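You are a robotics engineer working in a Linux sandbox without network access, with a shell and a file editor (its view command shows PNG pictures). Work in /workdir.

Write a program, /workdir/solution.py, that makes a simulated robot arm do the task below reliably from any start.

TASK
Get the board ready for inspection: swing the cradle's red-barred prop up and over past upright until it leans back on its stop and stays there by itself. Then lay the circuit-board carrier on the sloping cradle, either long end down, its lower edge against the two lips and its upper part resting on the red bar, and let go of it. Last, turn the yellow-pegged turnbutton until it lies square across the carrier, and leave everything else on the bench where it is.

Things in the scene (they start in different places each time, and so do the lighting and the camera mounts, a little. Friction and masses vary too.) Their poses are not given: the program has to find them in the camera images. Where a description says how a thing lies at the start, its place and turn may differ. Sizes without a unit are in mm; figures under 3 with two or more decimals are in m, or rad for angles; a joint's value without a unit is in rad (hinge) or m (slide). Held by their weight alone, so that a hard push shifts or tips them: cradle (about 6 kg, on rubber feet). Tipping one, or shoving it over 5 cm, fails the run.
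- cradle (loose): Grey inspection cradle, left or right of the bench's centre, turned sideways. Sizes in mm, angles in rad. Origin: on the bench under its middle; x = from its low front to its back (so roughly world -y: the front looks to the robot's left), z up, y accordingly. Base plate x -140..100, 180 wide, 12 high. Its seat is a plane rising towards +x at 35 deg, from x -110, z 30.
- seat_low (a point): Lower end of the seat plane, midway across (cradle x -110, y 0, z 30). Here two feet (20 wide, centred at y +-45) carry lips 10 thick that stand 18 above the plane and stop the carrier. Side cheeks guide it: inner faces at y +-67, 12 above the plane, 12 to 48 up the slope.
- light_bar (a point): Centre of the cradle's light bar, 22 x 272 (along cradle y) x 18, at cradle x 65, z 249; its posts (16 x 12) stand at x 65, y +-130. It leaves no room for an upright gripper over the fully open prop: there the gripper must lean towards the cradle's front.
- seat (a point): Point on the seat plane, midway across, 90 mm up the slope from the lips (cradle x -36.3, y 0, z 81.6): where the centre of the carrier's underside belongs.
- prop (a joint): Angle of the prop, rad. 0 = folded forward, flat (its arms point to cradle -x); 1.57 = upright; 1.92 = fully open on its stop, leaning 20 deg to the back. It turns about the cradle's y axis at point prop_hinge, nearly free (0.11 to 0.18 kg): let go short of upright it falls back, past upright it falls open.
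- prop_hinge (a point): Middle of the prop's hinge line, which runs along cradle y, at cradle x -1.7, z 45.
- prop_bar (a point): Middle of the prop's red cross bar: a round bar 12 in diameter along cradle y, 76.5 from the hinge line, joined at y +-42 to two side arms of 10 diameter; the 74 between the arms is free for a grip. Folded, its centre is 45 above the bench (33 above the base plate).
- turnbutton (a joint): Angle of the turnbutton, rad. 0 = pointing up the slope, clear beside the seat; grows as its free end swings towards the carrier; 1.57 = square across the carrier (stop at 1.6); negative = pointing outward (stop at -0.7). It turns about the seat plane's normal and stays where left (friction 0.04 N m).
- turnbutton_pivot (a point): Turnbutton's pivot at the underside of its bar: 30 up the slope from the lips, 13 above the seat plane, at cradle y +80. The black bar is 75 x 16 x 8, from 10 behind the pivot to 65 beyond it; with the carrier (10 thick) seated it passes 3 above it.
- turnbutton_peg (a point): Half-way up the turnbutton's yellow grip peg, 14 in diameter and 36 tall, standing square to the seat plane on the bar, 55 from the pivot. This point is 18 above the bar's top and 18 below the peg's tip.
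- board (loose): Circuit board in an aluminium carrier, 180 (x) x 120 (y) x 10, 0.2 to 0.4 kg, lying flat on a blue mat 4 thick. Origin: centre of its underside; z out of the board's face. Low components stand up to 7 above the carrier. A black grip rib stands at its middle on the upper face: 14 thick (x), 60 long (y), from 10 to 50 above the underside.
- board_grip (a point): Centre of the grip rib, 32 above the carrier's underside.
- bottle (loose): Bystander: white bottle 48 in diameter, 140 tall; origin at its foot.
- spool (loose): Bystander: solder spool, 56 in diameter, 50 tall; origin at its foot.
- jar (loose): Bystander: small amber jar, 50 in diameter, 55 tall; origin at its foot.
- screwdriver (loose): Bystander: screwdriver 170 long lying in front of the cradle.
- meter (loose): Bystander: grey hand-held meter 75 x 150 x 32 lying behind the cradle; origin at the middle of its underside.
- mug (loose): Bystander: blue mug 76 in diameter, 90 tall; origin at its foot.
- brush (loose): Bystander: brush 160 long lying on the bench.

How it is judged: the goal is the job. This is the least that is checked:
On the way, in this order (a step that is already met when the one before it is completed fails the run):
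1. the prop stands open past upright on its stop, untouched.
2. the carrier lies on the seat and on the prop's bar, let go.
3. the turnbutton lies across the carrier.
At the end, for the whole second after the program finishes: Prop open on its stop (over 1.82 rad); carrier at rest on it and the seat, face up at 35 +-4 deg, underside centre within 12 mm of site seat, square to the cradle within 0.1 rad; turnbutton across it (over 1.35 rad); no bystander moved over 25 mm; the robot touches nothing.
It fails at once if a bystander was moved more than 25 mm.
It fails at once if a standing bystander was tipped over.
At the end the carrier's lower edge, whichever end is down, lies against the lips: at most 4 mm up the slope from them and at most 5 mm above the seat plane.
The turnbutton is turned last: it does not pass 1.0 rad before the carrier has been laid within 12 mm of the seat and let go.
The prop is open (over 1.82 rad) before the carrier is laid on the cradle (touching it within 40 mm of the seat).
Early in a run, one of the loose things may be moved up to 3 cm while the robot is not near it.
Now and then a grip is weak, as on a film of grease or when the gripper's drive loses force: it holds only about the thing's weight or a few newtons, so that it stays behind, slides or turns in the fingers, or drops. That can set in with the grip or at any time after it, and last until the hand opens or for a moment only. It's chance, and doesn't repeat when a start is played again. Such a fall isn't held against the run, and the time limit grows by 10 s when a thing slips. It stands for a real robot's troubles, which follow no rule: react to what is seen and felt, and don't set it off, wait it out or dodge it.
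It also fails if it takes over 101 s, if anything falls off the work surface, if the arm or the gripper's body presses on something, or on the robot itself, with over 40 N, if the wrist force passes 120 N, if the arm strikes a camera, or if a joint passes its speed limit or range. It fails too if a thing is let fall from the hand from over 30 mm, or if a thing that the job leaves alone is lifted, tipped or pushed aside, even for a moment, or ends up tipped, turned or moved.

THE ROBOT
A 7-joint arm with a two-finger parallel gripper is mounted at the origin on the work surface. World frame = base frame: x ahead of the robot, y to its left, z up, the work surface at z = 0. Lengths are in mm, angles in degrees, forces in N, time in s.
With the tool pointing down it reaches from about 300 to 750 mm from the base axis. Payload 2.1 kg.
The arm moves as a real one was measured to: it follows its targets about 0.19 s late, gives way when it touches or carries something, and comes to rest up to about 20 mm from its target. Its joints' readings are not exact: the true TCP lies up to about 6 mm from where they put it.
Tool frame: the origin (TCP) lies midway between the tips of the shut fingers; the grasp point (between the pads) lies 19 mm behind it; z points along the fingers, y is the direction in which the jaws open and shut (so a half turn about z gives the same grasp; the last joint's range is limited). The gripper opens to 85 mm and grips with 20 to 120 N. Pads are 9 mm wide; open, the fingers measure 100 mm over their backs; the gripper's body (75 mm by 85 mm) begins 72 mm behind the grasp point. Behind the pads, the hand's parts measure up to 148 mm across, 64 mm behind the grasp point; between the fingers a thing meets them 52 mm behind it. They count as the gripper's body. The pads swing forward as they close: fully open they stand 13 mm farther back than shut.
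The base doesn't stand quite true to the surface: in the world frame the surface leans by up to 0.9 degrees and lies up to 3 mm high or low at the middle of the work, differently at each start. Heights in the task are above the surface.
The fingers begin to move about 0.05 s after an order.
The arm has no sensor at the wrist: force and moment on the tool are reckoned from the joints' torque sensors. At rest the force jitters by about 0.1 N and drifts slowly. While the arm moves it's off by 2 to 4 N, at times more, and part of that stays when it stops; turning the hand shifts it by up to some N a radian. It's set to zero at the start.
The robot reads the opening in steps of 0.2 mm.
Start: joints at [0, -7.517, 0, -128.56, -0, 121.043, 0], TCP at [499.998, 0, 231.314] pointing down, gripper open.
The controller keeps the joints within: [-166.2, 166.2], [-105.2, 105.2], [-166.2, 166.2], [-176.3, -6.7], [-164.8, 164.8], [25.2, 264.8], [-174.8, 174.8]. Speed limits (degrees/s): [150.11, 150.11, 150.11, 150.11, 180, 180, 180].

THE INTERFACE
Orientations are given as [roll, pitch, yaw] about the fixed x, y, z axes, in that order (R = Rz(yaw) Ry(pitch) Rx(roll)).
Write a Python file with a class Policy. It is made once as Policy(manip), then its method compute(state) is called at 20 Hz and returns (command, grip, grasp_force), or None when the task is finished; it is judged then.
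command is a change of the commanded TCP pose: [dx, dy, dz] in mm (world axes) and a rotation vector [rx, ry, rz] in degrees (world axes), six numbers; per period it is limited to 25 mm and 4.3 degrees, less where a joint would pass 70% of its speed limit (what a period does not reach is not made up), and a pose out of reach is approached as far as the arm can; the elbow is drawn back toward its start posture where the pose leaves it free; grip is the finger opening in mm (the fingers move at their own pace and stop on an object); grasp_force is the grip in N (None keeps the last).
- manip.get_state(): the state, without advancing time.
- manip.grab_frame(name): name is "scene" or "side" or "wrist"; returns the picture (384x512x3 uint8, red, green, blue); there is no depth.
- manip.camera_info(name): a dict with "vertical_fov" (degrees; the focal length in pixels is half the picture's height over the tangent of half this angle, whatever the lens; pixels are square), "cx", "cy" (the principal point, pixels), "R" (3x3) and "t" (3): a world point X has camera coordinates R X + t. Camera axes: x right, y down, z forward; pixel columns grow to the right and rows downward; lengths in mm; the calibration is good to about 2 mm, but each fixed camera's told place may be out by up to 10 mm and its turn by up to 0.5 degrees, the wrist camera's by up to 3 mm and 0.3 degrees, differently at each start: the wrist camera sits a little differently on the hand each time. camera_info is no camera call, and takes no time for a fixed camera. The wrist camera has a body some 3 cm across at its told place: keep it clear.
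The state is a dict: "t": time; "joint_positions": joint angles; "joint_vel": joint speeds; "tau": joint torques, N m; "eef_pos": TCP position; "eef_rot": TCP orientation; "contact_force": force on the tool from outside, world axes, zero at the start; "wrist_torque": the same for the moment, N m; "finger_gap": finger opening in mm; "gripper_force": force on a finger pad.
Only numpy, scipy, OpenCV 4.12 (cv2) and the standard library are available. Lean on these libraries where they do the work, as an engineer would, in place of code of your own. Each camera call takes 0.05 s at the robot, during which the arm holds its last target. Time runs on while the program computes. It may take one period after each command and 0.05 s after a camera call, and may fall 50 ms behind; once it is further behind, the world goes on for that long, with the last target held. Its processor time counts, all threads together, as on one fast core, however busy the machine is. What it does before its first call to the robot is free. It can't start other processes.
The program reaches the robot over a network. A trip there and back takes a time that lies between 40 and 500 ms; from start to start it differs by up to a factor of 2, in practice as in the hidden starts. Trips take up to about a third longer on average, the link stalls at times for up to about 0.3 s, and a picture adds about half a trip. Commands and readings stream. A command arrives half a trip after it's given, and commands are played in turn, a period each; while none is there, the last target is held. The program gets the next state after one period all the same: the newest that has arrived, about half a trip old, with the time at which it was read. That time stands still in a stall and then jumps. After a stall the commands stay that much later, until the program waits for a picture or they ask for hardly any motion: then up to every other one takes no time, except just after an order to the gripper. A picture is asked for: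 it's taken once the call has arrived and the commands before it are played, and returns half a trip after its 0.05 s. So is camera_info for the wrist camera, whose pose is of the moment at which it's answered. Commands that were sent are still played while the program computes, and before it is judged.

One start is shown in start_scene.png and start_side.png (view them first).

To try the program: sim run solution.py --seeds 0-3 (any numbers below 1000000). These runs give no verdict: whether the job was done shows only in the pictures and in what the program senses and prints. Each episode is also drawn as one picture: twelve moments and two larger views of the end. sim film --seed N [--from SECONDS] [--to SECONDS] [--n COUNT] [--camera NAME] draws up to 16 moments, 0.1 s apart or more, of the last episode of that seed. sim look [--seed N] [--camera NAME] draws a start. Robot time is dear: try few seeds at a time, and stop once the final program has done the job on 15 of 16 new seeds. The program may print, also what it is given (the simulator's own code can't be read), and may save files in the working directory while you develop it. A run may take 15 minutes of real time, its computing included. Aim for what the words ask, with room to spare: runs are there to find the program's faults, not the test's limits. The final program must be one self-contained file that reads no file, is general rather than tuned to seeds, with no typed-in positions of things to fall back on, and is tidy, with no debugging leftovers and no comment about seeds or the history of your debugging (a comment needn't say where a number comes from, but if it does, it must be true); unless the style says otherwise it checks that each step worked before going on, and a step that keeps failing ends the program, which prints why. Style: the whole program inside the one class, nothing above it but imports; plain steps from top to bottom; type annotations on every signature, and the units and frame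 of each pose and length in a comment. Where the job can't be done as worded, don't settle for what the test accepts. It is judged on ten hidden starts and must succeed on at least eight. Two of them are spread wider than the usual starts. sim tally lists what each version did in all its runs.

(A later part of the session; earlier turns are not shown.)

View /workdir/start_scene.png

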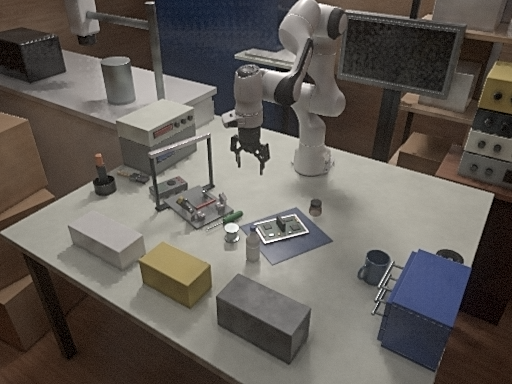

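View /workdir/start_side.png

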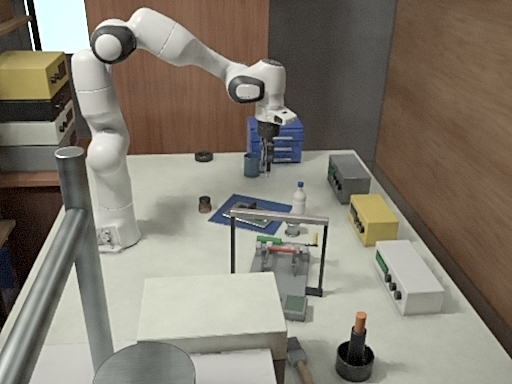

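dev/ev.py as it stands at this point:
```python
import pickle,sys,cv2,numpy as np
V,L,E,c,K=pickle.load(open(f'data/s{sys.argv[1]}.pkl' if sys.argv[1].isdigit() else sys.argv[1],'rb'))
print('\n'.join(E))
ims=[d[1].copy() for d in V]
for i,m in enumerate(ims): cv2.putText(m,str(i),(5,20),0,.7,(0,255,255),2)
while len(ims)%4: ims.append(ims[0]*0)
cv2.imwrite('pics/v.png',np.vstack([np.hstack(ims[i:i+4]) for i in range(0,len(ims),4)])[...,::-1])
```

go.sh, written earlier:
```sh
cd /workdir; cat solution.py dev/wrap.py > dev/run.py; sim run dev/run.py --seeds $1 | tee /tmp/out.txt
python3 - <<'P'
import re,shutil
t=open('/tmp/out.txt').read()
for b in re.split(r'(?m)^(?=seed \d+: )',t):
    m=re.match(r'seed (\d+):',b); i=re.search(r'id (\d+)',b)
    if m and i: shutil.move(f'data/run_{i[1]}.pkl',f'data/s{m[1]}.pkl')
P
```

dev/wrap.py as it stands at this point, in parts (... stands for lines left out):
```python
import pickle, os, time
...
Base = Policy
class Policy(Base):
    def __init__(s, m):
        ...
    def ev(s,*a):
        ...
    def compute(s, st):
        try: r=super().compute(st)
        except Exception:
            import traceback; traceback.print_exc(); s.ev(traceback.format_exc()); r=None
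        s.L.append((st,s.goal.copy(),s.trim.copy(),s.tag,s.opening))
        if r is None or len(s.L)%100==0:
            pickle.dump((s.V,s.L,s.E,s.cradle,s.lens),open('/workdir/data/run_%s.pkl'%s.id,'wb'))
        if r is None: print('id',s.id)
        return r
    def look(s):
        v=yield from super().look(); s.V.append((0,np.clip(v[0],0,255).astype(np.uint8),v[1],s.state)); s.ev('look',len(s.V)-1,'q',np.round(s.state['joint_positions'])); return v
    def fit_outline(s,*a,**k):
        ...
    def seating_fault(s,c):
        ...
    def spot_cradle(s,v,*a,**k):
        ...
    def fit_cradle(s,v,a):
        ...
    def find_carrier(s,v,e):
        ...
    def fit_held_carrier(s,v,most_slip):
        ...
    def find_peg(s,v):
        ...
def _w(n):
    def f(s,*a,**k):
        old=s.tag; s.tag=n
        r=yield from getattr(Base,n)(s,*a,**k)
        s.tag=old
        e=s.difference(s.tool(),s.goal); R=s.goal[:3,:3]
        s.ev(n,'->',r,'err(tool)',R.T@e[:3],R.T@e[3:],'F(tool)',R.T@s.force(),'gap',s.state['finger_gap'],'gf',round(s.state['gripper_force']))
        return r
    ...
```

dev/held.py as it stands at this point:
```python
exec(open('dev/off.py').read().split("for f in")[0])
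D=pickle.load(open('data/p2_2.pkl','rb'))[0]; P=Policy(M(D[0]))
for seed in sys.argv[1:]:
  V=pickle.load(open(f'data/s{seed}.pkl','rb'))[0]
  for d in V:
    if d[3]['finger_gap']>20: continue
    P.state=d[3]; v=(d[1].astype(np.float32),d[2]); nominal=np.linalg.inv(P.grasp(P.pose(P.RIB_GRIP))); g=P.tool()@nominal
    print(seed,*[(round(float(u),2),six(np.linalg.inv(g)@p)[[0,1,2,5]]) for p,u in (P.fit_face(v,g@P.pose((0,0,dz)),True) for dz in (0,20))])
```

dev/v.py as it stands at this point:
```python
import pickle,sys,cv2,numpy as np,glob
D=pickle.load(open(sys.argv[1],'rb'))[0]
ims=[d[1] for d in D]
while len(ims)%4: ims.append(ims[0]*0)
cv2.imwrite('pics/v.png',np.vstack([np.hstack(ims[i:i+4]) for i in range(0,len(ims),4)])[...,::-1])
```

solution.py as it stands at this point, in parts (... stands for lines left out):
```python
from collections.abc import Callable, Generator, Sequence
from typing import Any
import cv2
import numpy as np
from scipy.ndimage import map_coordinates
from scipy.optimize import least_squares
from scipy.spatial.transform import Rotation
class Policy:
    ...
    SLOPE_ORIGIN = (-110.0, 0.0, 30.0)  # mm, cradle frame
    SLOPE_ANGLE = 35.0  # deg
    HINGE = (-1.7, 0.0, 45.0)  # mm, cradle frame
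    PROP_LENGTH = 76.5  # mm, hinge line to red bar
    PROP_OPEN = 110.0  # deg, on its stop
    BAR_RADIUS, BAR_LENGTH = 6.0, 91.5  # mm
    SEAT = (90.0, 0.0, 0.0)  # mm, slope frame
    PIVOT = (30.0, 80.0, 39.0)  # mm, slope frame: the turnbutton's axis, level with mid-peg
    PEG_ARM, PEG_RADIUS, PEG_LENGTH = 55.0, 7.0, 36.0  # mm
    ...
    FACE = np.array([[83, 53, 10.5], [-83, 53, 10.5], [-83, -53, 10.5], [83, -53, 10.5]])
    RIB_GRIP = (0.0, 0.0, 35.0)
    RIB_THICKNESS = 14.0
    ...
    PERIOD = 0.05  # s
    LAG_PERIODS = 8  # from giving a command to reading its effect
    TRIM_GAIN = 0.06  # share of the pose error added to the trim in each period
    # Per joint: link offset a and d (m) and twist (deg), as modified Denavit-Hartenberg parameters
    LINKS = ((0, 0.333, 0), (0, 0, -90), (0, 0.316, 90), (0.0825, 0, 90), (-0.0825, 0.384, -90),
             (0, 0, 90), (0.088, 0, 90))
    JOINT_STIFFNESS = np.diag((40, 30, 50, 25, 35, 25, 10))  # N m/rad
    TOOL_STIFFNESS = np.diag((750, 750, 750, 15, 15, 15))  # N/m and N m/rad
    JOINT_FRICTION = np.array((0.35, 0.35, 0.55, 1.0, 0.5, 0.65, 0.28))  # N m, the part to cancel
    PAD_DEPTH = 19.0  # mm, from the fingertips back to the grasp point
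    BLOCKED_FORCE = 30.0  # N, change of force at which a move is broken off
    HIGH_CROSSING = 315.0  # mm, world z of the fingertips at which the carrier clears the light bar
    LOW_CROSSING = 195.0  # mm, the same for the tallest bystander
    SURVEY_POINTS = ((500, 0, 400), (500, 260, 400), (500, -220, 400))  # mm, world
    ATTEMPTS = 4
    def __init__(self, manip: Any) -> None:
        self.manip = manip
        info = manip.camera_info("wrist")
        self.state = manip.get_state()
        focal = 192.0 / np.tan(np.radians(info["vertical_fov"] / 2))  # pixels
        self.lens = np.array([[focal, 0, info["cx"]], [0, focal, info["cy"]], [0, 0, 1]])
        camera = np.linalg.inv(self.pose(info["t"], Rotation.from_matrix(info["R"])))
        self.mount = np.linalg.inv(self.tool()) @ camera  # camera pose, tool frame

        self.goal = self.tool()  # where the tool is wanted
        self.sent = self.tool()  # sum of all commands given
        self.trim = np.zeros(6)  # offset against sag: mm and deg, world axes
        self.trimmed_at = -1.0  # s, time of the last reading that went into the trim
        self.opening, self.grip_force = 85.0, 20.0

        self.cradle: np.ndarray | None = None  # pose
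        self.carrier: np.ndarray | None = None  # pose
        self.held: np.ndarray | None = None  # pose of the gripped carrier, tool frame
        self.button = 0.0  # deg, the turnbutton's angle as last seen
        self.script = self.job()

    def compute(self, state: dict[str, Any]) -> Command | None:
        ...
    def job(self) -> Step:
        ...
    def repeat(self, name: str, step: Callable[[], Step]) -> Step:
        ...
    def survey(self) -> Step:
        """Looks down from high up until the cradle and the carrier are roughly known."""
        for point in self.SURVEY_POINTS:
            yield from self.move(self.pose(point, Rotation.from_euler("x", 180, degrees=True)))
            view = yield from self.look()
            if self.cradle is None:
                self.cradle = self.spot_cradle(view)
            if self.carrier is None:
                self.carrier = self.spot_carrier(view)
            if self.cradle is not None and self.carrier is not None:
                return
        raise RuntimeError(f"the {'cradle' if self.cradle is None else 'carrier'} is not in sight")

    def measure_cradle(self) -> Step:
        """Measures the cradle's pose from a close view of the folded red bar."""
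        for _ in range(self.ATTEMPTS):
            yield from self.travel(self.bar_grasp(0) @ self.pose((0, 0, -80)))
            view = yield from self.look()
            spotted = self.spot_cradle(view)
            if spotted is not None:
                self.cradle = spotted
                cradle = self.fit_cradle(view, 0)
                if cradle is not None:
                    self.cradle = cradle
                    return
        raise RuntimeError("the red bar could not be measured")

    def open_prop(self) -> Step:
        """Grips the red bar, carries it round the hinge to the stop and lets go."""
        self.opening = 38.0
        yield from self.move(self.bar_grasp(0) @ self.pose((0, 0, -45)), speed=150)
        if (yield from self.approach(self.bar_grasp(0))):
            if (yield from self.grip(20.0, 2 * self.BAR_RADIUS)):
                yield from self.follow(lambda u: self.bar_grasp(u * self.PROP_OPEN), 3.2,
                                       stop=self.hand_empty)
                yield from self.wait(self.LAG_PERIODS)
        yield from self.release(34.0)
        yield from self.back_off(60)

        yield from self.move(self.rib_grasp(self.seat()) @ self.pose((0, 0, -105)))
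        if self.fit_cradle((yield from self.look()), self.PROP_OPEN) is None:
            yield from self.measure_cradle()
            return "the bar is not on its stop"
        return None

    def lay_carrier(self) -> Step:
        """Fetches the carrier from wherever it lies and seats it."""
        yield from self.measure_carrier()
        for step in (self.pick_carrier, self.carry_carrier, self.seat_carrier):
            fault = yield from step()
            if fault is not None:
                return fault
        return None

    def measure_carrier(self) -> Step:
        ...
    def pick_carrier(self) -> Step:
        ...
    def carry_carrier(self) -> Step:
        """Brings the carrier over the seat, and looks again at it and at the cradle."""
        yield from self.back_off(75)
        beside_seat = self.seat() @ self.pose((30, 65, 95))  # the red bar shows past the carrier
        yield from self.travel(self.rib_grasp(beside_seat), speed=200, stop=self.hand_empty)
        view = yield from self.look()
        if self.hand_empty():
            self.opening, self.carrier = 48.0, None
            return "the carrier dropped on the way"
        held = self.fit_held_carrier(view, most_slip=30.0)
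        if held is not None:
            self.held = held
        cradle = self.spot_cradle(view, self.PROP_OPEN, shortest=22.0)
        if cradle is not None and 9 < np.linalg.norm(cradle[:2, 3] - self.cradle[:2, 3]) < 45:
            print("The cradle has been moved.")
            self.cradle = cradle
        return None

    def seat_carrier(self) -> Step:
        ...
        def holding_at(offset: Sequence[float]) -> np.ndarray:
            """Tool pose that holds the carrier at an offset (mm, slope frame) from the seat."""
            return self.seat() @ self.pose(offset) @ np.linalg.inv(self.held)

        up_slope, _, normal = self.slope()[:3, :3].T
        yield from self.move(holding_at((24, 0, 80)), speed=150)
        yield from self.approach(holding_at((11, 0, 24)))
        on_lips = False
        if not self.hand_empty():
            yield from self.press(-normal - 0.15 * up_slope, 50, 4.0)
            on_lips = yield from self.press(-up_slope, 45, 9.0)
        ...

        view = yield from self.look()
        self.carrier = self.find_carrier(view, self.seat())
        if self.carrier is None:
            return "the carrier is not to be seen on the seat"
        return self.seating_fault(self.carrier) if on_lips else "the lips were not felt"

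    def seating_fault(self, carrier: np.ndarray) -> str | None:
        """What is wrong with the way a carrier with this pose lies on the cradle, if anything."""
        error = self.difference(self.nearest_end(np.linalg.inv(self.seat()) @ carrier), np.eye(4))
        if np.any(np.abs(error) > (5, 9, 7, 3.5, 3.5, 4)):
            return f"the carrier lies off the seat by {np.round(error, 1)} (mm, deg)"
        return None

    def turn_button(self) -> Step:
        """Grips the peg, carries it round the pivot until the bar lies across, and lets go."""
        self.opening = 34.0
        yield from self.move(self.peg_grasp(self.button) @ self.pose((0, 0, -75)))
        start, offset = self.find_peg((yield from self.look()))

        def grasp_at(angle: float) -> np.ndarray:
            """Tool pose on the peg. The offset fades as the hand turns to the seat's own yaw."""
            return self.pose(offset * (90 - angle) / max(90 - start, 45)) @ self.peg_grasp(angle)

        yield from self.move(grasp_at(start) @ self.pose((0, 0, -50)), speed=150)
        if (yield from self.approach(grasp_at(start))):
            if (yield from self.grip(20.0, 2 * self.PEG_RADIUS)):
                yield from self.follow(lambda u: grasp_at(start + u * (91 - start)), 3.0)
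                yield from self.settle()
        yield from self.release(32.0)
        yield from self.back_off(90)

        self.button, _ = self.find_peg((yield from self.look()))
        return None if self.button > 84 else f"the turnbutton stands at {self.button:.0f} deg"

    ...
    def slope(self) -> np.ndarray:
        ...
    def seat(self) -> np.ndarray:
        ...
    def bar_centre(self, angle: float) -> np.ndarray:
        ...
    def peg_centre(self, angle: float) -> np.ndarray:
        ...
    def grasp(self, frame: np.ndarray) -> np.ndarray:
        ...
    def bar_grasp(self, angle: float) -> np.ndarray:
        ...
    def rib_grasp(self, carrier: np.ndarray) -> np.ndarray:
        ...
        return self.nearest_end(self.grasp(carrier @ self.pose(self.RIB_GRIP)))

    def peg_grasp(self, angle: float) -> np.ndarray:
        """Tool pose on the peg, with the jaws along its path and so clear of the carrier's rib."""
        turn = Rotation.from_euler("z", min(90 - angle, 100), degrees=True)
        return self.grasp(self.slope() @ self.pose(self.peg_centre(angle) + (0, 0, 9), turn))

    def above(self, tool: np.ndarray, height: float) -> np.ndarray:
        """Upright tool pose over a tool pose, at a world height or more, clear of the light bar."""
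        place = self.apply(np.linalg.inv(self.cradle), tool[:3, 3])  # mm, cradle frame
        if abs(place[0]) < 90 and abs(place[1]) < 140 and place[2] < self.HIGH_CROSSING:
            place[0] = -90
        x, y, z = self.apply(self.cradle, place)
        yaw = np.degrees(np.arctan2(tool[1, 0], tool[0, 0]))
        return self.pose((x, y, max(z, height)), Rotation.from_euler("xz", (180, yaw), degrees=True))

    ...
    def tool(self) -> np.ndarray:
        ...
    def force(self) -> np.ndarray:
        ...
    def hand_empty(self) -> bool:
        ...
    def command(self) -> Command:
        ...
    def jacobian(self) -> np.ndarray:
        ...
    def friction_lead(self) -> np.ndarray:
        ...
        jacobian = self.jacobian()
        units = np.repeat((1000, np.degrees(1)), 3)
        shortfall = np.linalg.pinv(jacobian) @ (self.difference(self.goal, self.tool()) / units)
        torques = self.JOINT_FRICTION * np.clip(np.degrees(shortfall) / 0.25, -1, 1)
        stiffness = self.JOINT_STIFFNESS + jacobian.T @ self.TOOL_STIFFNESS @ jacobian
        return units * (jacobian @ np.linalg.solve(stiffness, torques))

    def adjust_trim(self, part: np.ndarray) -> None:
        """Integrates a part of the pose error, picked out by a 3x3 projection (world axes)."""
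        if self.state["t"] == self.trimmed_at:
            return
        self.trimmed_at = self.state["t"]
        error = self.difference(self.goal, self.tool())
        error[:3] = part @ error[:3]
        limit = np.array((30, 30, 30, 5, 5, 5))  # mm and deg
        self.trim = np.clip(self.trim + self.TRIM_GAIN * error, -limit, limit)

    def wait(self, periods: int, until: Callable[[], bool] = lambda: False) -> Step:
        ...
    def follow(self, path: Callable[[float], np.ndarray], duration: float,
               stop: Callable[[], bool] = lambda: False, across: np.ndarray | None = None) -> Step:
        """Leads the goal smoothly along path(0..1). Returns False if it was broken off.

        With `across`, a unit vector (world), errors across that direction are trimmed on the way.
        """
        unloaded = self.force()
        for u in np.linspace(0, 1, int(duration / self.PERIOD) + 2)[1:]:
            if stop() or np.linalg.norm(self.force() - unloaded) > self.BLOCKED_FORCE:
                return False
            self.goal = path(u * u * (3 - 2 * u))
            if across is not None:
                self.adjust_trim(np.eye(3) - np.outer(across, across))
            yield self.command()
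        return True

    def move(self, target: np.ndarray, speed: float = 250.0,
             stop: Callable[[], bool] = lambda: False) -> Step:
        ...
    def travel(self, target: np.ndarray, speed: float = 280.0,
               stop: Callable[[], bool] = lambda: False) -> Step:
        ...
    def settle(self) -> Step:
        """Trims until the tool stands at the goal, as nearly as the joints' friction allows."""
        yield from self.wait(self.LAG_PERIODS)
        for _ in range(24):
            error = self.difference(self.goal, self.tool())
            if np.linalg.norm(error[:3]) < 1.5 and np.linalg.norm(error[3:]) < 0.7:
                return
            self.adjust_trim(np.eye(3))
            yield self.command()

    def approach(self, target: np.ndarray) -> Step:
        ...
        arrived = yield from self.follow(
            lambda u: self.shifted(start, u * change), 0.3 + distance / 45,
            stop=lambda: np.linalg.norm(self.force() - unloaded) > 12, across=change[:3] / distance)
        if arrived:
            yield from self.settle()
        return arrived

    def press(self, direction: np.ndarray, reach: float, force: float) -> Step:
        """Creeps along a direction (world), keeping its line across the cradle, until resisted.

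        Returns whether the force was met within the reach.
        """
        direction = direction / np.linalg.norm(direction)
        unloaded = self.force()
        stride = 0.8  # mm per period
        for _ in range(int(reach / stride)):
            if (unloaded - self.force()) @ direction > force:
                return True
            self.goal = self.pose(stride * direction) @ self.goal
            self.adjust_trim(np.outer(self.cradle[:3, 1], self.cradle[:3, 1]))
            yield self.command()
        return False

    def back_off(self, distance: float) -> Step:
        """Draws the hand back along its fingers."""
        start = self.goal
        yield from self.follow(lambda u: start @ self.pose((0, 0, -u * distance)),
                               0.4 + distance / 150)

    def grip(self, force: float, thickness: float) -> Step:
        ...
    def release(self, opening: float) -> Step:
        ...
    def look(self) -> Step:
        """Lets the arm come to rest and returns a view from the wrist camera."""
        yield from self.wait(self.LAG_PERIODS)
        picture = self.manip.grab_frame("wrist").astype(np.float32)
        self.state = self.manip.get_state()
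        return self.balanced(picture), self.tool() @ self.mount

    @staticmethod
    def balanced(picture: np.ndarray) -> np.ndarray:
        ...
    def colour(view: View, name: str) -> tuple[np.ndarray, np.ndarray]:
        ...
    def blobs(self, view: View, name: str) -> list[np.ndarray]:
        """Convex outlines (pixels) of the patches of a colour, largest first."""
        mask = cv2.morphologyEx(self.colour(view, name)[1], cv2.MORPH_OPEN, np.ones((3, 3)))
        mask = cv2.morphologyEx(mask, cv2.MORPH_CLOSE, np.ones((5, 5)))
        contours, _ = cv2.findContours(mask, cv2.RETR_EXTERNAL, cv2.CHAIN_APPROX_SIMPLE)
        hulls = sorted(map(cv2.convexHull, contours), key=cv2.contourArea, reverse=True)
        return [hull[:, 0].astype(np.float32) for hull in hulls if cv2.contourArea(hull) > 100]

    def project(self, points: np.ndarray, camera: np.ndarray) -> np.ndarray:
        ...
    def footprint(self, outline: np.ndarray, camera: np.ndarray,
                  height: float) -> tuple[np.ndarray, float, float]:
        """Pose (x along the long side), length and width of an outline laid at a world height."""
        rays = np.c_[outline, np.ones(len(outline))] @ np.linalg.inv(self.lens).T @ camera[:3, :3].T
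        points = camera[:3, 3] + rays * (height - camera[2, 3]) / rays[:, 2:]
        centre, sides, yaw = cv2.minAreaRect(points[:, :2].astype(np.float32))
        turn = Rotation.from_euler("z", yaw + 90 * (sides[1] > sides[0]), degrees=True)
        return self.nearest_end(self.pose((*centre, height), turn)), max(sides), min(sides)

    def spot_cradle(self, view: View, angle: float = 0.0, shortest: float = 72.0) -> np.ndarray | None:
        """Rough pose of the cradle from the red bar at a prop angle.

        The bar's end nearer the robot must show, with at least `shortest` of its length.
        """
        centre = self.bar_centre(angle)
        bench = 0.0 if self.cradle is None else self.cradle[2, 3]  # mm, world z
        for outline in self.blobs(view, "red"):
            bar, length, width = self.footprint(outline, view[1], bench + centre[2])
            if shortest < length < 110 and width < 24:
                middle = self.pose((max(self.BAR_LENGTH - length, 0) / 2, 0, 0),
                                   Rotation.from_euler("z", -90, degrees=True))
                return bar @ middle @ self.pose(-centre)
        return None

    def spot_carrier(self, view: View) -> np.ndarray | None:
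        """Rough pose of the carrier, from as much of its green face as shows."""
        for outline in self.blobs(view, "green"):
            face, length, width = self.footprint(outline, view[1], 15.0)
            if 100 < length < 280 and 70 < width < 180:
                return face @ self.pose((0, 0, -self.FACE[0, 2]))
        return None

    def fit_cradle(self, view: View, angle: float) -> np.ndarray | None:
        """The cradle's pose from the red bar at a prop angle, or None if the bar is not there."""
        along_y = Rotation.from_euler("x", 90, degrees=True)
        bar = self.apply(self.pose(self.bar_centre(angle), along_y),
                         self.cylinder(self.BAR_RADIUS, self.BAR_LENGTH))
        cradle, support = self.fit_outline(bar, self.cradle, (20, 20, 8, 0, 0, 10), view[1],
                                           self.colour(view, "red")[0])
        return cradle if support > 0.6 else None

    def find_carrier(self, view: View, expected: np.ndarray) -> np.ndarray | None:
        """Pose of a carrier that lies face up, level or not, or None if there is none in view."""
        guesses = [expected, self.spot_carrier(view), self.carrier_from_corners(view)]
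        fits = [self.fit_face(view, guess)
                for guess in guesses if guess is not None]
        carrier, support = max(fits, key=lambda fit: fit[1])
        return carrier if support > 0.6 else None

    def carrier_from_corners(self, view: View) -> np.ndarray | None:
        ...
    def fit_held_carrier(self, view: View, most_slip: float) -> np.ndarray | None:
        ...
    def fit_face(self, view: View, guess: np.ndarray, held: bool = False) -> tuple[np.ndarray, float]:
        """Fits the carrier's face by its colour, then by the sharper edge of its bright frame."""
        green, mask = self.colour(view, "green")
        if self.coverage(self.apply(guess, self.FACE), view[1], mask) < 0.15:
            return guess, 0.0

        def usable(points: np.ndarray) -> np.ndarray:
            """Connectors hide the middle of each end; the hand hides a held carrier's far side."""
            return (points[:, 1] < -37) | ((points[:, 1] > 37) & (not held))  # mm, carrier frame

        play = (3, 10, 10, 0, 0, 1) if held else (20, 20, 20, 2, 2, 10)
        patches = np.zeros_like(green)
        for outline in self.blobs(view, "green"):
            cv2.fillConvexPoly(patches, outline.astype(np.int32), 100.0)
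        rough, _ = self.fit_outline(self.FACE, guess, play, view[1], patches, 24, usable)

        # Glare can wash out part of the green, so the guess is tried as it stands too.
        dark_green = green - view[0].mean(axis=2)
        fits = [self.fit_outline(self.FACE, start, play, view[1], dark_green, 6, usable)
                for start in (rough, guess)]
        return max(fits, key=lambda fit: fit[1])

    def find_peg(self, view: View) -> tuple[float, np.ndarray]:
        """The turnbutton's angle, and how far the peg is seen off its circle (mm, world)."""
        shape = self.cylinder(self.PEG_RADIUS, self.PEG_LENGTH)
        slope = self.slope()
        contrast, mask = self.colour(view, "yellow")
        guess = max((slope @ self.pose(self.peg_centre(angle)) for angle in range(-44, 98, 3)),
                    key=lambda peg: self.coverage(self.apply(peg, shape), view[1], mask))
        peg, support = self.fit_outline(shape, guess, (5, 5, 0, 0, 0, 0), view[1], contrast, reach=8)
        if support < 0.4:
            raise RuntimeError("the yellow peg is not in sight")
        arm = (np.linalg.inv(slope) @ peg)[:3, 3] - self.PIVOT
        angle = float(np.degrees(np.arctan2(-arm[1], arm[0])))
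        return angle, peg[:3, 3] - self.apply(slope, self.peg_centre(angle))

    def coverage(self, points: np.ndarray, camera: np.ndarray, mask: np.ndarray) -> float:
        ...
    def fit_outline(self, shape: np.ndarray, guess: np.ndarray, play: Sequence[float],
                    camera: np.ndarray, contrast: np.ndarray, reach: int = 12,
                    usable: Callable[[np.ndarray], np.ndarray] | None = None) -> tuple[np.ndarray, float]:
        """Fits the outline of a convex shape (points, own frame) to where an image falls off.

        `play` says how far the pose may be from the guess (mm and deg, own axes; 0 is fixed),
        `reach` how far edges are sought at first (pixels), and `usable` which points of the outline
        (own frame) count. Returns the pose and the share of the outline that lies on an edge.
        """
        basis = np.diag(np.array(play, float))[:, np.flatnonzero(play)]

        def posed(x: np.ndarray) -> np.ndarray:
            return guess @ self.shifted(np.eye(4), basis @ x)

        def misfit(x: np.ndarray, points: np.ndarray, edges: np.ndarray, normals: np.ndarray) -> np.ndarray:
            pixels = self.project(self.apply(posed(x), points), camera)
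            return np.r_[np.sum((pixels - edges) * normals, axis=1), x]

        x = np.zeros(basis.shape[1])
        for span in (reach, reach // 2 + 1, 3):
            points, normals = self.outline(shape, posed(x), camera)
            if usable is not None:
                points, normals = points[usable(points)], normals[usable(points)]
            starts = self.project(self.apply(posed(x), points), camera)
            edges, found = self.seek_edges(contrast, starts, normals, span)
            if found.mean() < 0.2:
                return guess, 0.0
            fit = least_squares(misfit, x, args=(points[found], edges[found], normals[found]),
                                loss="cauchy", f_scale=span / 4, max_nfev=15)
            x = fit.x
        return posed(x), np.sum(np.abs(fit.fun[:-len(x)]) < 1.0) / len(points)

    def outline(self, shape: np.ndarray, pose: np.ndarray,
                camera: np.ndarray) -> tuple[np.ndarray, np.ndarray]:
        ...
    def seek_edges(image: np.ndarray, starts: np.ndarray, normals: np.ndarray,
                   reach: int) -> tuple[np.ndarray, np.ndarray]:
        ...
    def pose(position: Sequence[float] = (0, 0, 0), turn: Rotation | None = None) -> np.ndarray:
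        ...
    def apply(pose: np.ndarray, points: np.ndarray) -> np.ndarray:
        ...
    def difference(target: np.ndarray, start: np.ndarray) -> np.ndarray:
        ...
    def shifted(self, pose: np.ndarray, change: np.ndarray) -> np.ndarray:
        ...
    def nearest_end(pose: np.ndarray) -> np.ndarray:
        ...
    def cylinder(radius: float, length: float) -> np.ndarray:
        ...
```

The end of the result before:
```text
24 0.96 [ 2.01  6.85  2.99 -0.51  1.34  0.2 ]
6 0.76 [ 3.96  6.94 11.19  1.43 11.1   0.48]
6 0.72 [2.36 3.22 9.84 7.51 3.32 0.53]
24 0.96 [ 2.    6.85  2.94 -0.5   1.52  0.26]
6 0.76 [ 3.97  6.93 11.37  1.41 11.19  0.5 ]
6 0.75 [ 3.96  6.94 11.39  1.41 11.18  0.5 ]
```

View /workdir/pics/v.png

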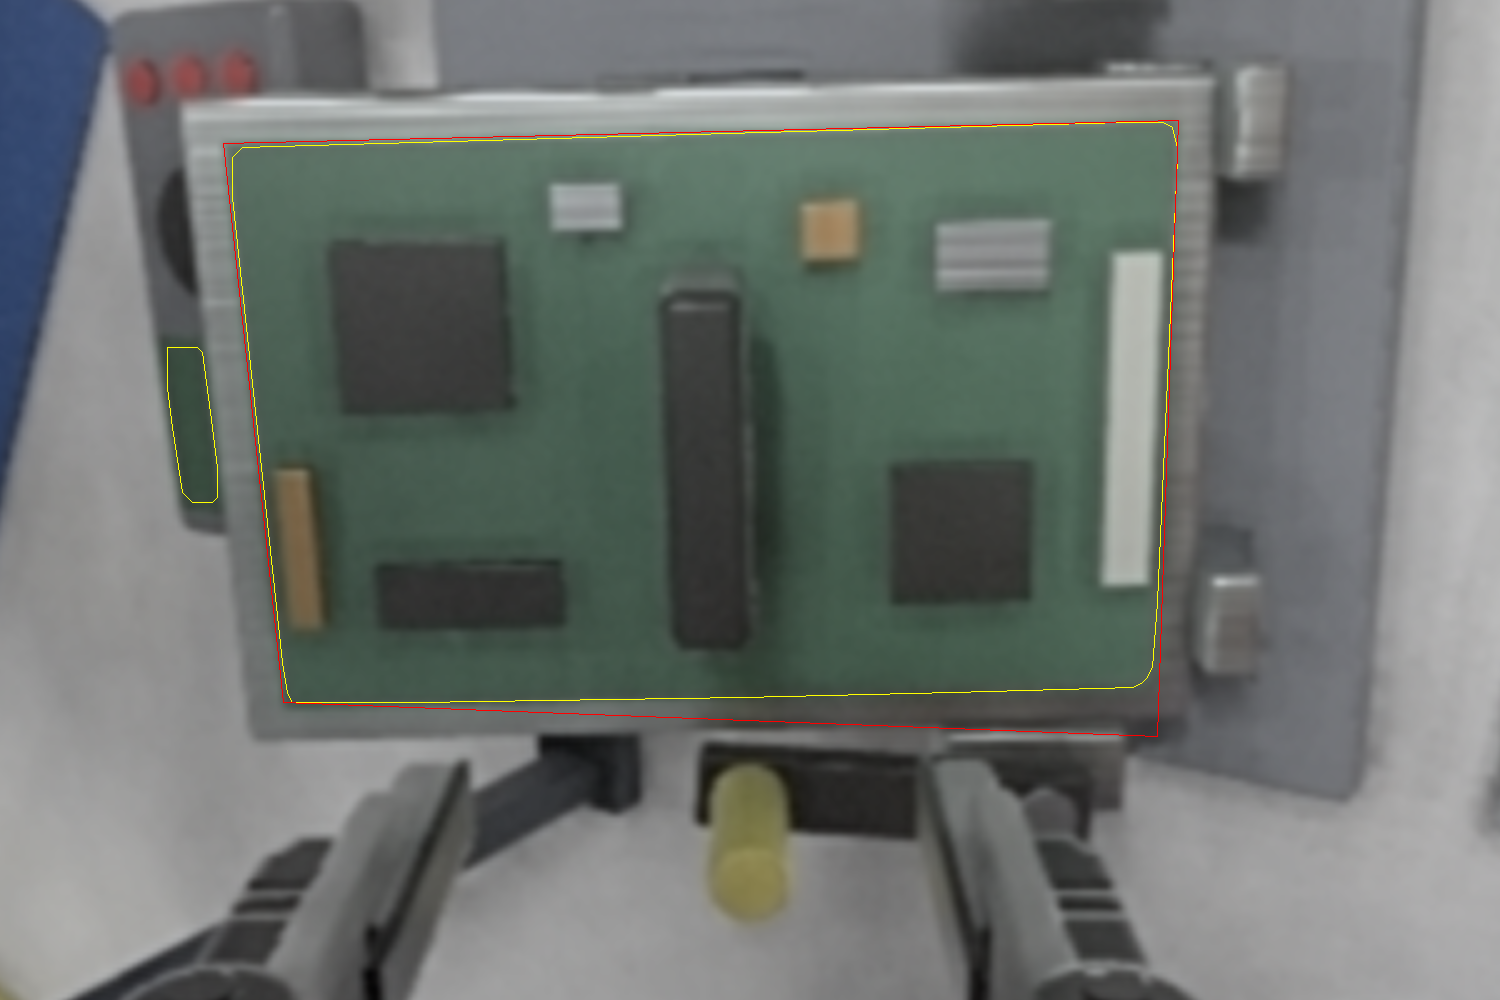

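```bash
cd /workdir; python3 - <<'E'
s=open('solution.py').read()
def rep(a,b):
    global s
    assert a in s,a
    s=s.replace(a,b)
def between(a,b,new):
    global s
    i=s.index(a); j=s.index(b,i); s=s[:i]+new+s[j:]
between('        # Glare can wash','    def find_peg','''        dark_green = 2 * green - view[0].mean(axis=2)
        fits = [self.fit_outline(self.FACE, rough, play, view[1], dark_green, 3, usable)]
        if fits[0][1] < 0.8:  # glare can wash out part of the green and mislead the rough fit
            fits.append(self.fit_outline(self.FACE, guess, play, view[1], dark_green, 6, usable))
        return max(fits, key=lambda fit: fit[1])

''')
rep('for span in (reach, reach // 2 + 1, 3):','for span in (reach, reach // 2 + 1, 2):')
between('    def fit_cradle','    def find_carrier','''    def find_cradle(self, view: View, angle: float, whole: bool = True) -> np.ndarray | None:
        """The cradle's pose from the red bar at a prop angle, or None if the bar is not in view.

        Unless the whole bar shows, it gives no range, and the cradle's height is taken as known.
        """
        guess = self.spot_cradle(view, angle, shortest=72.0 if whole else 22.0)
        if guess is None:
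            return None
        along_y = Rotation.from_euler("x", 90, degrees=True)
        bar = self.apply(self.pose(self.bar_centre(angle), along_y),
                         self.cylinder(self.BAR_RADIUS, self.BAR_LENGTH))
        cradle, support = self.fit_outline(bar, guess, (20, 20, 8 if whole else 0, 0, 0, 10), view[1],
                                           self.colour(view, "red")[0])
        return cradle if support > (0.7 if whole else 0.3) else None

''')
rep('length < 110 and width < 24','length < 115 and width < 30')
between('            spotted = self.spot_cradle(view)','        raise RuntimeError("the red bar could','''            cradle = self.find_cradle(view, 0)
            if cradle is not None:
                self.cradle = cradle
                return
            self.cradle = self.spot_cradle(view, 0, shortest=40.0)
            if self.cradle is None:
                yield from self.move(self.pose((0, 0, 200)) @ self.goal)
                yield from self.survey()
''')
between('        yield from self.move(self.rib_grasp(self.seat()) @ self.pose((0, 0, -105)))','    def lay_carrier','''        yield from self.move(self.viewpoint(self.rib_grasp(self.seat()), 120))
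        self.landmark = self.find_cradle((yield from self.look()), self.PROP_OPEN, whole=False)
        if self.landmark is None or np.linalg.norm(self.landmark[:2, 3] - self.cradle[:2, 3]) > 25:
            yield from self.measure_cradle()
            return "the bar is not on its stop"
        return None

''')
rep('''        self.held: np''','''        self.landmark: np.ndarray | None = None  # the cradle's pose as the open red bar shows it
        self.held: np''')
between('        beside_seat = ','        view = yield from self.look()\n        if self.hand_empty','''        beside_seat = self.seat() @ self.pose((5, 60, 0))  # the red bar shows past the carrier
        yield from self.travel(self.viewpoint(self.rib_grasp(beside_seat), 100), 200, self.hand_empty)
''')
between('        cradle = self.spot_cradle(view, self.PROP_OPEN','    def seating_fault','''        landmark = self.find_cradle(view, self.PROP_OPEN, whole=False)
        if landmark is not None and 8 < np.linalg.norm(landmark[:2, 3] - self.landmark[:2, 3]) < 45:
            print("The cradle has been moved.")
            self.cradle = landmark @ np.linalg.inv(self.landmark) @ self.cradle
            self.landmark = landmark
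        return None

    def seat_carrier(self) -> Step:
        """Lowers the carrier, slides it down to the lips, lets go and checks how it lies."""
        up_slope, _, normal = self.slope()[:3, :3].T
        on_lips = False
        for aside in (-2.0, -6.0, 2.0):  # mm, cradle y; the turnbutton narrows the way on the + side
            start = self.seat() @ self.pose((19, aside, 66))
            yield from self.move(start @ np.linalg.inv(self.held), speed=120)
            yield from self.wait(self.LAG_PERIODS)
            yield from self.press(-normal - 0.18 * up_slope, 100, 5.0, speed=24)
            height = (np.linalg.inv(self.seat()) @ self.tool() @ self.held)[2, 3]  # mm over the seat
            if self.hand_empty():
                break
            if height < 8:
                on_lips = yield from self.press(-up_slope, 45, 9.0)
                break
            print(f"The carrier met something {height:.0f} mm above the seat.")
        yield from self.release(48.0)
        yield from self.back_off(48)

        yield from self.move(self.viewpoint(self.rib_grasp(self.seat()), 125))
        self.carrier = self.find_carrier((yield from self.look()), self.seat())
        if self.carrier is None:
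            return "the carrier is not to be seen on the seat"
        return self.seating_fault(self.carrier) if on_lips else "the lips were not felt"

''')
rep('(5, 9, 7, 3.5, 3.5, 4)','(6, 11, 8, 4, 3.5, 4)')
rep('yield from self.move(self.peg_grasp(self.button) @ self.pose((0, 0, -75)))','yield from self.move(self.viewpoint(self.peg_grasp(self.button), 85))')
rep('grasp_at(start) @ self.pose((0, 0, -50))','grasp_at(start) @ self.pose((0, 0, -45))')
rep('''        yield from self.back_off(90)

''','''        yield from self.back_off(42)

        yield from self.move(self.viewpoint(self.peg_grasp(90), 95))
''')
rep('''    def above(''','''    def viewpoint(self, grasp: np.ndarray, distance: float) -> np.ndarray:
        """Tool pose at a distance from a grasp on the slope, leaning less so as to stay in reach."""
        upright = np.r_[0, 0, 0, 15 * self.cradle[:3, 1]]  # deg about the cradle's y axis
        return self.shifted(grasp, upright) @ self.pose((0, 0, -distance))

    def above(''')
between('    def press(','    def back_off','''    def press(self, direction: np.ndarray, reach: float, force: float, speed: float = 16.0) -> Step:
        """Creeps along a direction (world) until it is resisted by a force. Returns whether it was."""
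        direction = direction / np.linalg.norm(direction)
        unloaded = self.force()
        stride = speed * self.PERIOD  # mm
        for _ in range(int(reach / stride)):
            if (unloaded - self.force()) @ direction > force:
                return True
            self.goal = self.pose(stride * direction) @ self.goal
            self.adjust_trim(np.eye(3) - np.outer(direction, direction))
            yield self.command()
        return False

''')
rep('''                on_lips = yield from self.press(-up_slope, 45, 9.0)''','''                self.goal = self.pose(-4 * normal) @ self.tool()  # keep a light pressure on the seat
                on_lips = yield from self.press(-up_slope, 45, 9.0)''')
rep('''        self.state = self.manip.get_state()
        return self.balanced''','''        self.state = self.manip.get_state()
        error = self.difference(self.goal, self.tool())
        if np.linalg.norm(error[:3]) > 18:  # commands were cut short at the edge of the arm's reach
            self.sent = self.shifted(self.sent, -error)
        return self.balanced''')
rep('(0.35, 0.35, 0.55, 1.0, 0.5, 0.65, 0.28)','(0.4, 0.4, 0.6, 1.1, 0.55, 0.7, 0.3)')
open('solution.py','w').write(s)
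w=open('dev/wrap.py').read()
i=w.index('    def spot_cradle'); j=w.index('    def find_carrier')
w=w[:i]+'''    def find_cradle(s,v,a,whole=True):
        r=super().find_cradle(v,a,whole); s.ev('CRADLE',s.difference(s.cradle,np.eye(4))[[0,1,2,5]],None if r is None else s.difference(np.linalg.inv(s.cradle)@r,np.eye(4))[[0,1,2,5]]); return r
'''+w[j:]
w=w.replace("'q',np.round(s.state['joint_positions']))","'q',np.round(s.state['joint_positions']),'err %.0f'%np.linalg.norm(s.goal[:3,3]-s.tool()[:3,3]))")
w=w.replace("        s.L.append(","        if not s.L: print('id',s.id)\n        s.L.append(").replace("        if r is None: print('id',s.id)\n","")
w=w.replace("'gap',s.state","'' if n!='press' else (np.linalg.inv(s.seat())@s.tool()@s.held)[:3,3] if s.held is not None else '','gap',s.state")
open('dev/wrap.py','w').write(w)
E
cat > dev/car.py <<'E'
exec(open('dev/off.py').read().split("for f in")[0])
D=pickle.load(open('data/p2_2.pkl','rb'))[0]; P=Policy(M(D[0]))
for seed,i,j in ((0,2,7),(1,2,7),(2,2,7),(3,1,6),(4,1,6),(5,2,7),(6,1,6)):
    V=[(d[1].astype(np.float32),d[2]) for d in pickle.load(open(f'data/s{seed}.pkl','rb'))[0]]
    P.cradle=None; c=P.cradle=P.find_cradle(V[i],0); o=P.find_cradle(V[i+1],110,False); o2=P.find_cradle(V[j-1],110,False)
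    car=P.find_carrier(V[j],P.seat())
    print('  ',seed,'z %.1f'%c[2,3],'open',six(np.linalg.inv(c)@o)[[0,1,5]],None if o2 is None else six(np.linalg.inv(c)@o2)[[0,1,5]],'seated',six(P.nearest_end(np.linalg.inv(P.seat())@car)))
E
python3 dev/car.py; python3 dev/held.py 0 1 2 3 5 6
```

```text
0 (1.0, array([-1.01,  0.8 ,  2.41,  0.2 ])) (1.0, array([-0.91,  0.83,  2.2 ,  0.2 ]))
0 (1.0, array([-1.27,  0.73,  2.8 ,  0.22])) (1.0, array([-1.27,  0.73,  2.8 ,  0.22]))
1 (1.0, array([ 1.76, -1.78,  0.99,  0.21])) (1.0, array([ 1.76, -1.78,  0.99,  0.21]))
1 (1.0, array([ 1.51, -1.75,  1.46,  0.  ])) (1.0, array([ 1.51, -1.75,  1.46,  0.  ]))
2 (1.0, array([-0.89, -1.01,  1.07, -0.14])) (1.0, array([-0.89, -1.01,  1.07, -0.14]))
2 (1.0, array([-0.79, -0.84,  1.02, -0.24])) (1.0, array([-0.79, -0.84,  1.02, -0.24]))
3 (1.0, array([-0.03,  1.77,  3.86,  0.17])) (1.0, array([-0.03,  1.77,  3.86,  0.17]))
3 (1.0, array([-0.1 ,  1.84,  3.87,  0.23])) (1.0, array([-0.1 ,  1.84,  3.87,  0.23]))
5 (1.0, array([-0.81, -2.33,  2.61, -0.21])) (1.0, array([-0.81, -2.33,  2.61, -0.21]))
5 (1.0, array([-1.14, -2.44,  2.66, -0.02])) (1.0, array([-1.14, -2.44,  2.66, -0.02]))
6 (1.0, array([-1.1 , -4.11,  0.71, -0.08])) (1.0, array([-1.1 , -4.11,  0.71, -0.08]))
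6 (1.0, array([-1.19, -3.63, -2.96,  0.21])) (1.0, array([-1.19, -3.63, -2.96,  0.21]))
Traceback (most recent call last):
  File "/workdir/dev/car.py", line 7, in <module>
    print('  ',seed,'z %.1f'%c[2,3],'open',six(np.linalg.inv(c)@o)[[0,1,5]],None if o2 is None else six(np.linalg.inv(c)@o2)[[0,1,5]],'seated',six(P.nearest_end(np.linalg.inv(P.seat())@car)))
                                               ~~~~~~~~~~~~~~~~^~
ValueError: matmul: Input operand 1 does not have enough dimensions (has 0, gufunc core with signature (n?,k),(k,m?)->(n?,m?) requires 1)
```

```bash
cd /workdir; python3 - <<'E'
s=open('solution.py').read()
i=s.index('    def press('); j=s.index('    def back_off')
s=s[:i]+'''    def press(self, direction: np.ndarray, reach: float, force: float, speed: float = 16.0,
              trimmed: bool = False) -> Step:
        """Creeps along a direction (world) until it is resisted by a force. Returns whether it was."""
        direction = direction / np.linalg.norm(direction)
        unloaded = self.force()
        stride = speed * self.PERIOD  # mm
        for _ in range(int(reach / stride)):
            if (unloaded - self.force()) @ direction > force:
                return True
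            self.goal = self.pose(stride * direction) @ self.goal
            if trimmed:
                self.adjust_trim(direction)
            yield self.command()
        return False

'''+s[j:]
s=s.replace('speed=24)','speed=24, trimmed=True)').replace('self.adjust_trim(np.eye(3) - np.outer(across, across))','self.adjust_trim(across)').replace('self.adjust_trim(np.eye(3))','self.adjust_trim(np.zeros(3))')
s=s.replace('''part: np.ndarray) -> None:
        """Integrates a part of the pose error, picked out by a 3x3 projection (world axes)."""''','''heading: np.ndarray) -> None:
        """Integrates the pose error, but for the lag along the heading (world; unit or zero)."""''').replace('error[:3] = part @ error[:3]','error[:3] -= heading * (error[:3] @ heading)')
s=s.replace('self.pose(-4 * normal)','self.pose(-6 * normal)')
open('solution.py','w').write(s)
E
sed -i "s/'open',six/'open',None if o is None else six/" dev/car.py; cat >> dev/car.py <<'E'
    if o is None:
        print([ (six(f[0]),f[1:]) for f in (P.footprint(b,V[i+1][1],117) for b in P.blobs(V[i+1],'red'))])
        cv2.imwrite('pics/v.png',np.hstack([V[i+1][0][...,::-1],np.dstack([P.colour(V[i+1],'red')[1]*255]*3)]))
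E
python3 dev/car.py
```

```text
   0 z -0.1 open None None seated [ 2.33  4.47  1.18 -0.09 -0.22 -0.19]
[(array([ 431.1 , -255.95,  117.  ,    0.  ,    0.  ,   -3.84]), (112.75711822509766, 44.42042922973633))]
   1 z -0.2 open [ 7.68  1.24 -0.43] [ 97.53 -26.51 -81.59] seated [ 2.27  6.94  3.49 -0.19  2.1   0.16]
   2 z -2.6 open [ 3.04 -1.68 -0.92] None seated [ 0.33  4.91 -0.57  0.37  0.32  0.03]
   3 z -0.4 open [ 4.67  0.91 -2.19] [ 3.82  1.17 -2.01] seated [ 1.39  3.01 -0.31  0.97  0.21 -0.8 ]
   4 z -1.9 open [ 9.96  1.85 -0.19] [ 8.76 -0.57  0.24] seated [ 2.89  2.58  2.57 -0.59 -0.4   0.09]
   5 z 2.5 open None None seated [ 0.53  2.79 -0.3   0.94  0.15 -0.28]
[(array([456.22, 267.92, 117.  ,   0.  ,   0.  ,   5.67]), (109.26966094970703, 42.310523986816406))]
   6 z 2.8 open [ 3.08 -1.49 -0.62] [ 3.52 -1.89  0.18] seated [ 0.31 -6.28  0.25 -0.9  -0.23  0.29]
[ WARN:0@0.416] global loadsave.cpp:1063 imwrite_ Unsupported depth image for selected encoder is fallbacked to CV_8U.
```

```bash
cd /workdir; python3 - <<'E'
s=open('solution.py').read()
s=s.replace('''        mask = cv2.morphologyEx(mask, cv2.MORPH_CLOSE, np.ones((5, 5)))
''','''        if name == "green":  # the rib and the components can cut the face in two
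            mask = cv2.morphologyEx(mask, cv2.MORPH_CLOSE, np.ones((5, 5)))
''')
open('solution.py','w').write(s)
E
python3 dev/car.py;  bash dev/go.sh 4-7; for s in 4 5 6 7; do echo == $s; python3 dev/ev.py $s | grep -v -e release -e grip; done
```

```text
   0 z -0.1 open [ 5.44  2.07 -0.8 ] None seated [ 2.33  4.47  1.18 -0.09 -0.22 -0.19]
   1 z -0.2 open [ 7.68  1.24 -0.43] None seated [ 2.27  6.94  3.49 -0.19  2.1   0.16]
   2 z -2.6 open [ 3.04 -1.68 -0.92] None seated [ 0.33  4.91 -0.57  0.37  0.32  0.03]
   3 z -0.4 open [ 4.67  0.91 -2.19] [ 3.82  1.17 -2.01] seated [ 1.39  3.01 -0.31  0.97  0.21 -0.8 ]
   4 z -1.9 open [ 9.96  1.85 -0.19] [ 8.76 -0.57  0.24] seated [ 2.89  2.58  2.57 -0.59 -0.4   0.09]
   5 z 2.5 open [ 4.89  2.65 -1.14] [ 9.22 -0.09 -0.74] seated [ 0.53  2.79 -0.3   0.94  0.15 -0.28]
   6 z 2.8 open [ 3.08 -1.49 -0.62] [ 3.52 -1.89  0.18] seated [ 0.31 -6.28  0.25 -0.9  -0.23  0.29]
seed 4: ran (53.43 s, 0.37 s of it while the program computed)
  peaks (forces smoothed over 0.04 s; joint_speed as a share of its limit): {'wrist_N': 11.52, 'joint_speed': 0.42}
  printed:
    id 260184
    Done at 52.0 s.
seed 5: ran (60.36 s, 0.39 s of it while the program computed)
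  peaks (forces smoothed over 0.04 s; joint_speed as a share of its limit): {'wrist_N': 12.7, 'joint_speed': 0.46}
  printed:
    id 300003
    Done at 58.9 s.
seed 6: ran (55.74 s, 0.33 s of it while the program computed)
  peaks (forces smoothed over 0.04 s; joint_speed as a share of its limit): {'wrist_N': 13.33, 'joint_speed': 0.39}
  printed:
    id 271874
    The carrier met something 56 mm above the seat.
    Done at 54.3 s.
seed 7: ran (7.83 s)
  peaks (forces smoothed over 0.04 s; joint_speed as a share of its limit): {'wrist_N': 1.57, 'joint_speed': 0.24}
  printed:
    id 268531
    Stopped at 6.2 s: the carrier is not in sight
seed 4 drawn, picture: /workdir/pics/film_16_4.png
seed 5 drawn, picture: /workdir/pics/film_16_5.png
seed 6 drawn, picture: /workdir/pics/film_16_6.png
seed 7 drawn, picture: /workdir/pics/film_16_7.png
4 run
== 4
1.7 look 0 q [  -0.  -10.   -0. -107.    0.   96.    0.] err 4
4.5 look 1 q [   0.   16.   -1. -119.  -18.  129.   29.] err 3
4.5 CRADLE [ 526.9 -150.5    0.  -107.8] [-2.5 -3.7 -2.1 -0.5]
7.4 approach -> True err(tool) [-0.8 -1.   0.8] [ 0.  -0.2  0.1] F(tool) [ 1.3 -3.1 -1.7]  gap 38.08 gf 0
14.4 look 2 q [   6.   10.   -4. -112.  -20.  113.   30.] err 7
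14.4 CRADLE [ 524.1 -147.    -2.1 -108.3] [ 4.1 -1.2  0.  -0. ]
17.6 look 3 q [  22.   -1.   10. -131.    0.  130.   15.] err 2
17.6 CARRIER (array([434.3, 275.5,   3.2]), array([0.8, 0.4]), array([ 0.1,  7. , -1.3]))
21.1 approach -> True err(tool) [-0.7  0.   0.6] [-0.  -0.2  0.1] F(tool) [ 0.  -0.1 -0.7]  gap 48.08 gf 0
23.1 look 4 q [  30.   15.    2. -134.   -1.  148.   16.] err 7
23.1 HELD [ 0.  -3.2  1.4  0.  -0.   0. ]
28.2 look 5 q [  10.   20.  -12. -102.  -16.  114.   24.] err 11
28.2 HELD [-0.2 -3.2  1.4 -0.   0.   0.1]
28.2 CRADLE [ 524.1 -147.    -2.1 -108.3] [ 6.3 -2.   0.  -0.1]
32.6 press -> True err(tool) [ -0.1   2.6 -12.8] [-0.1  0.1  0.1] F(tool) [-1.3 -4.3 -5.5] [ 8.3 -2.1  4.4] gap 11.42 gf 99
34.4 press -> True err(tool) [ 4.  22.7 -6.3] [-0.1  0.6  0.1] F(tool) [-1.8  4.8 -8. ] [1.3 1.9 4.7] gap 11.42 gf 99
37.5 look 6 q [  11.    8.   -9. -113.  -19.  113.   28.] err 7
37.5 CARRIER (array([ 536.1, -110.6,   79. ]), array([10.3, 31. ]), array([ 0.5,  2. , -0.6]))
37.5 SEATED [-2.  -0.1  0.7 -0.   0.2  0.4]
40.2 look 7 q [  2.  23.  -3. -96. -19. 112. -64.] err 4
40.2 PEG 5.46 [ 0.1  0.2 -0.1]
44.1 approach -> True err(tool) [-1.6 -0.1  0. ] [-0.  -0.1 -0. ] F(tool) [ 3.   5.9 -2.1]  gap 34.03 gf 0
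52.0 look 8 q [  15.   19.  -11. -106.  -16.  116.   31.] err 3
52.0 PEG 94.61 [-3.8  1.5 -0.2]
== 5
1.7 look 0 q [   0.  -10.   -0. -106.    0.   96.    0.] err 5
3.7 look 1 q [ 16.   2.  12. -93.  -0.  95.  28.] err 5
6.8 look 2 q [ 39.  32.   4. -92. -12. 111.  59.] err 4
6.8 CRADLE [ 469.7  300.1    0.  -101.2] [-0.2 -2.7  2.2  1. ]
9.4 approach -> True err(tool) [-0.1  0.9  0.2] [-0.1 -0.   0. ] F(tool) [ 2.  -1.6 -1.3]  gap 38.08 gf 0
16.5 look 3 q [ 48.  30.  -5. -80. -10.  93.  56.] err 2
16.5 CRADLE [ 467.1  300.9    2.2 -100.2] [ 1.5 -0.9  0.  -0.4]
21.4 look 4 q [ -13.   19.  -13. -105.    5.  123.    9.] err 6
21.4 CARRIER (array([ 575.4, -263.2,   -1.6]), array([ 0.3, -0.5]), array([ 2.8,  3.2, -6.1]))
25.3 approach -> True err(tool) [0.5 1.1 0.7] [-0.3  0.1 -0.1] F(tool) [ 2.5 -0.7  0.5]  gap 48.08 gf 0
27.3 look 5 q [ -23.   31.   -2. -108.    2.  139.   10.] err 10
27.3 HELD [-0.7 -2.1  2.2  0.  -0.   0.1]
34.7 look 6 q [ 36.  38.   5. -71. -16.  93.  54.] err 11
34.7 HELD [-0.9 -2.2  2.2 -0.   0.   0.3]
34.7 CRADLE [ 467.1  300.9    2.2 -100.2] [ 2.3 -0.8  0.  -0.5]
39.1 press -> True err(tool) [  1.6   0.8 -11. ] [0.6 0.2 0.1] F(tool) [ 1.3 -4.  -1.4] [ 6.  -0.3  1.4] gap 11.42 gf 98
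41.1 press -> True err(tool) [-0.2 27.2 -7.1] [-0.5 -0.1  0.1] F(tool) [ 0.5  5.5 -5.5] [ 1.4 -0.8  2.2] gap 11.42 gf 99
44.1 look 7 q [ 49.  28.  -7. -82.  -8.  93.  54.] err 8
44.1 CARRIER (array([472.4, 335.7,  79.3]), array([ 4.4, 31.5]), array([-1. , -0.9, -4.6]))
44.1 SEATED [-1.8 -0.9 -4.3  1.2  1.3  0.1]
46.8 look 8 q [ 38.  40.   1. -67. -12.  91. -39.] err 5
46.8 PEG 6.09 [-0.9 -2.8  2.1]
50.6 approach -> True err(tool) [-2.4 -0.8 -0.1] [0.2 0.3 0.1] F(tool) [ 0.2 -0.9  0.5]  gap 34.03 gf 0
58.9 look 9 q [ 47.  75. -10.  -8.  -5.  65.  52.] err 20
58.9 PEG 90.81 [-3.3  0.6 -0. ]
== 6
1.7 look 0 q [  -0.  -11.   -0. -107.   -0.   97.   -0.] err 3
4.6 look 1 q [  -8.    4.   -2. -137.  -24.  140.   14.] err 4
4.6 CRADLE [ 475.4 -228.2    0.   -95.6] [-5.6  1.6  3.3 -0.2]
7.4 approach -> True err(tool) [-1.1  0.1  0.9] [ 0.1 -0.4  0. ] F(tool) [-0.2  0.5  0.5]  gap 38.08 gf 0
14.9 look 2 q [  -6.   -4.   -0. -130.  -25.  123.   14.] err 6
14.9 CRADLE [ 477.6 -222.8    3.3  -95.8] [ 0.8 -5.3 -0.   0.1]
17.9 look 3 q [   9.   -5.    9. -136.    1.  131.   11.] err 3
17.9 CARRIER (array([460.6, 155.3,   8. ]), array([0.9, 0.8]), array([-1.6,  4.3,  3.5]))
21.8 approach -> True err(tool) [-1.3  0.   0. ] [-0.1 -0.6 -0.2] F(tool) [-1.1 -0.2 -0.3]  gap 48.08 gf 0
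24.2 look 4 q [  17.   11.    2. -139.   -2.  148.   14.] err 8
24.2 HELD [-0.8 -4.1  1.9 -0.  -0.   0.1]
28.8 look 5 q [   1.    6.   -8. -120.  -23.  125.   13.] err 9
28.8 HELD [-1.1 -4.   1.9 -0.  -0.   0.2]
28.8 CRADLE [ 477.6 -222.8    3.3  -95.8] [ 3.3 -4.6 -0.   0.1]
31.0 press -> True err(tool) [  3.4  -1.4 -12.3] [ 0.4  0.7 -0.2] F(tool) [-1.3 -1.9 -2.9] [13.5  1.6 55.9] gap 10.71 gf 104
34.7 press -> True err(tool) [ 2.8  1.6 -9.2] [ 0.   0.5 -0. ] F(tool) [-1.1 -0.3 -1.4] [ 8.3 -3.1  6.7] gap 10.71 gf 104
36.9 press -> True err(tool) [ 3.4 25.5 -7. ] [-0.3  0.6  0.2] F(tool) [-3.   8.9 -3.5] [-2.1  0.3  7.7] gap 10.71 gf 104
39.7 look 6 q [  -1.   -6.   -5. -130.  -25.  124.   14.] err 10
39.7 CARRIER (array([ 484.9, -184.5,   83.2]), array([ 3.2, 32.4]), array([ 3.6,  2.2, -1.7]))
39.7 SEATED [-3.1  3.4  0.1  0.1  0.4  0.6]
42.5 look 7 q [  -4.   10.   -3. -116.  -24.  124.  -77.] err 5
42.5 PEG 9.95 [ 0.2  0.6 -0.4]
45.9 approach -> True err(tool) [-0.3 -1.   0.9] [ 0.2 -0.2 -0.4] F(tool) [-3.1 -5.   2.5]  gap 34.03 gf 0
54.3 look 8 q [   7.    4.   -9. -127.  -24.  128.   19.] err 11
54.3 PEG 92.12 [-5.6  0.7 -0.1]
== 7
1.8 look 0 q [   0.  -10.   -0. -107.    0.   96.   -0.] err 4
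3.7 look 1 q [ 16.   2.  12. -93.  -0.  95.  28.] err 6
6.5 look 2 q [ -9.  -2. -15. -97.  -0.  95. -23.] err 5
```

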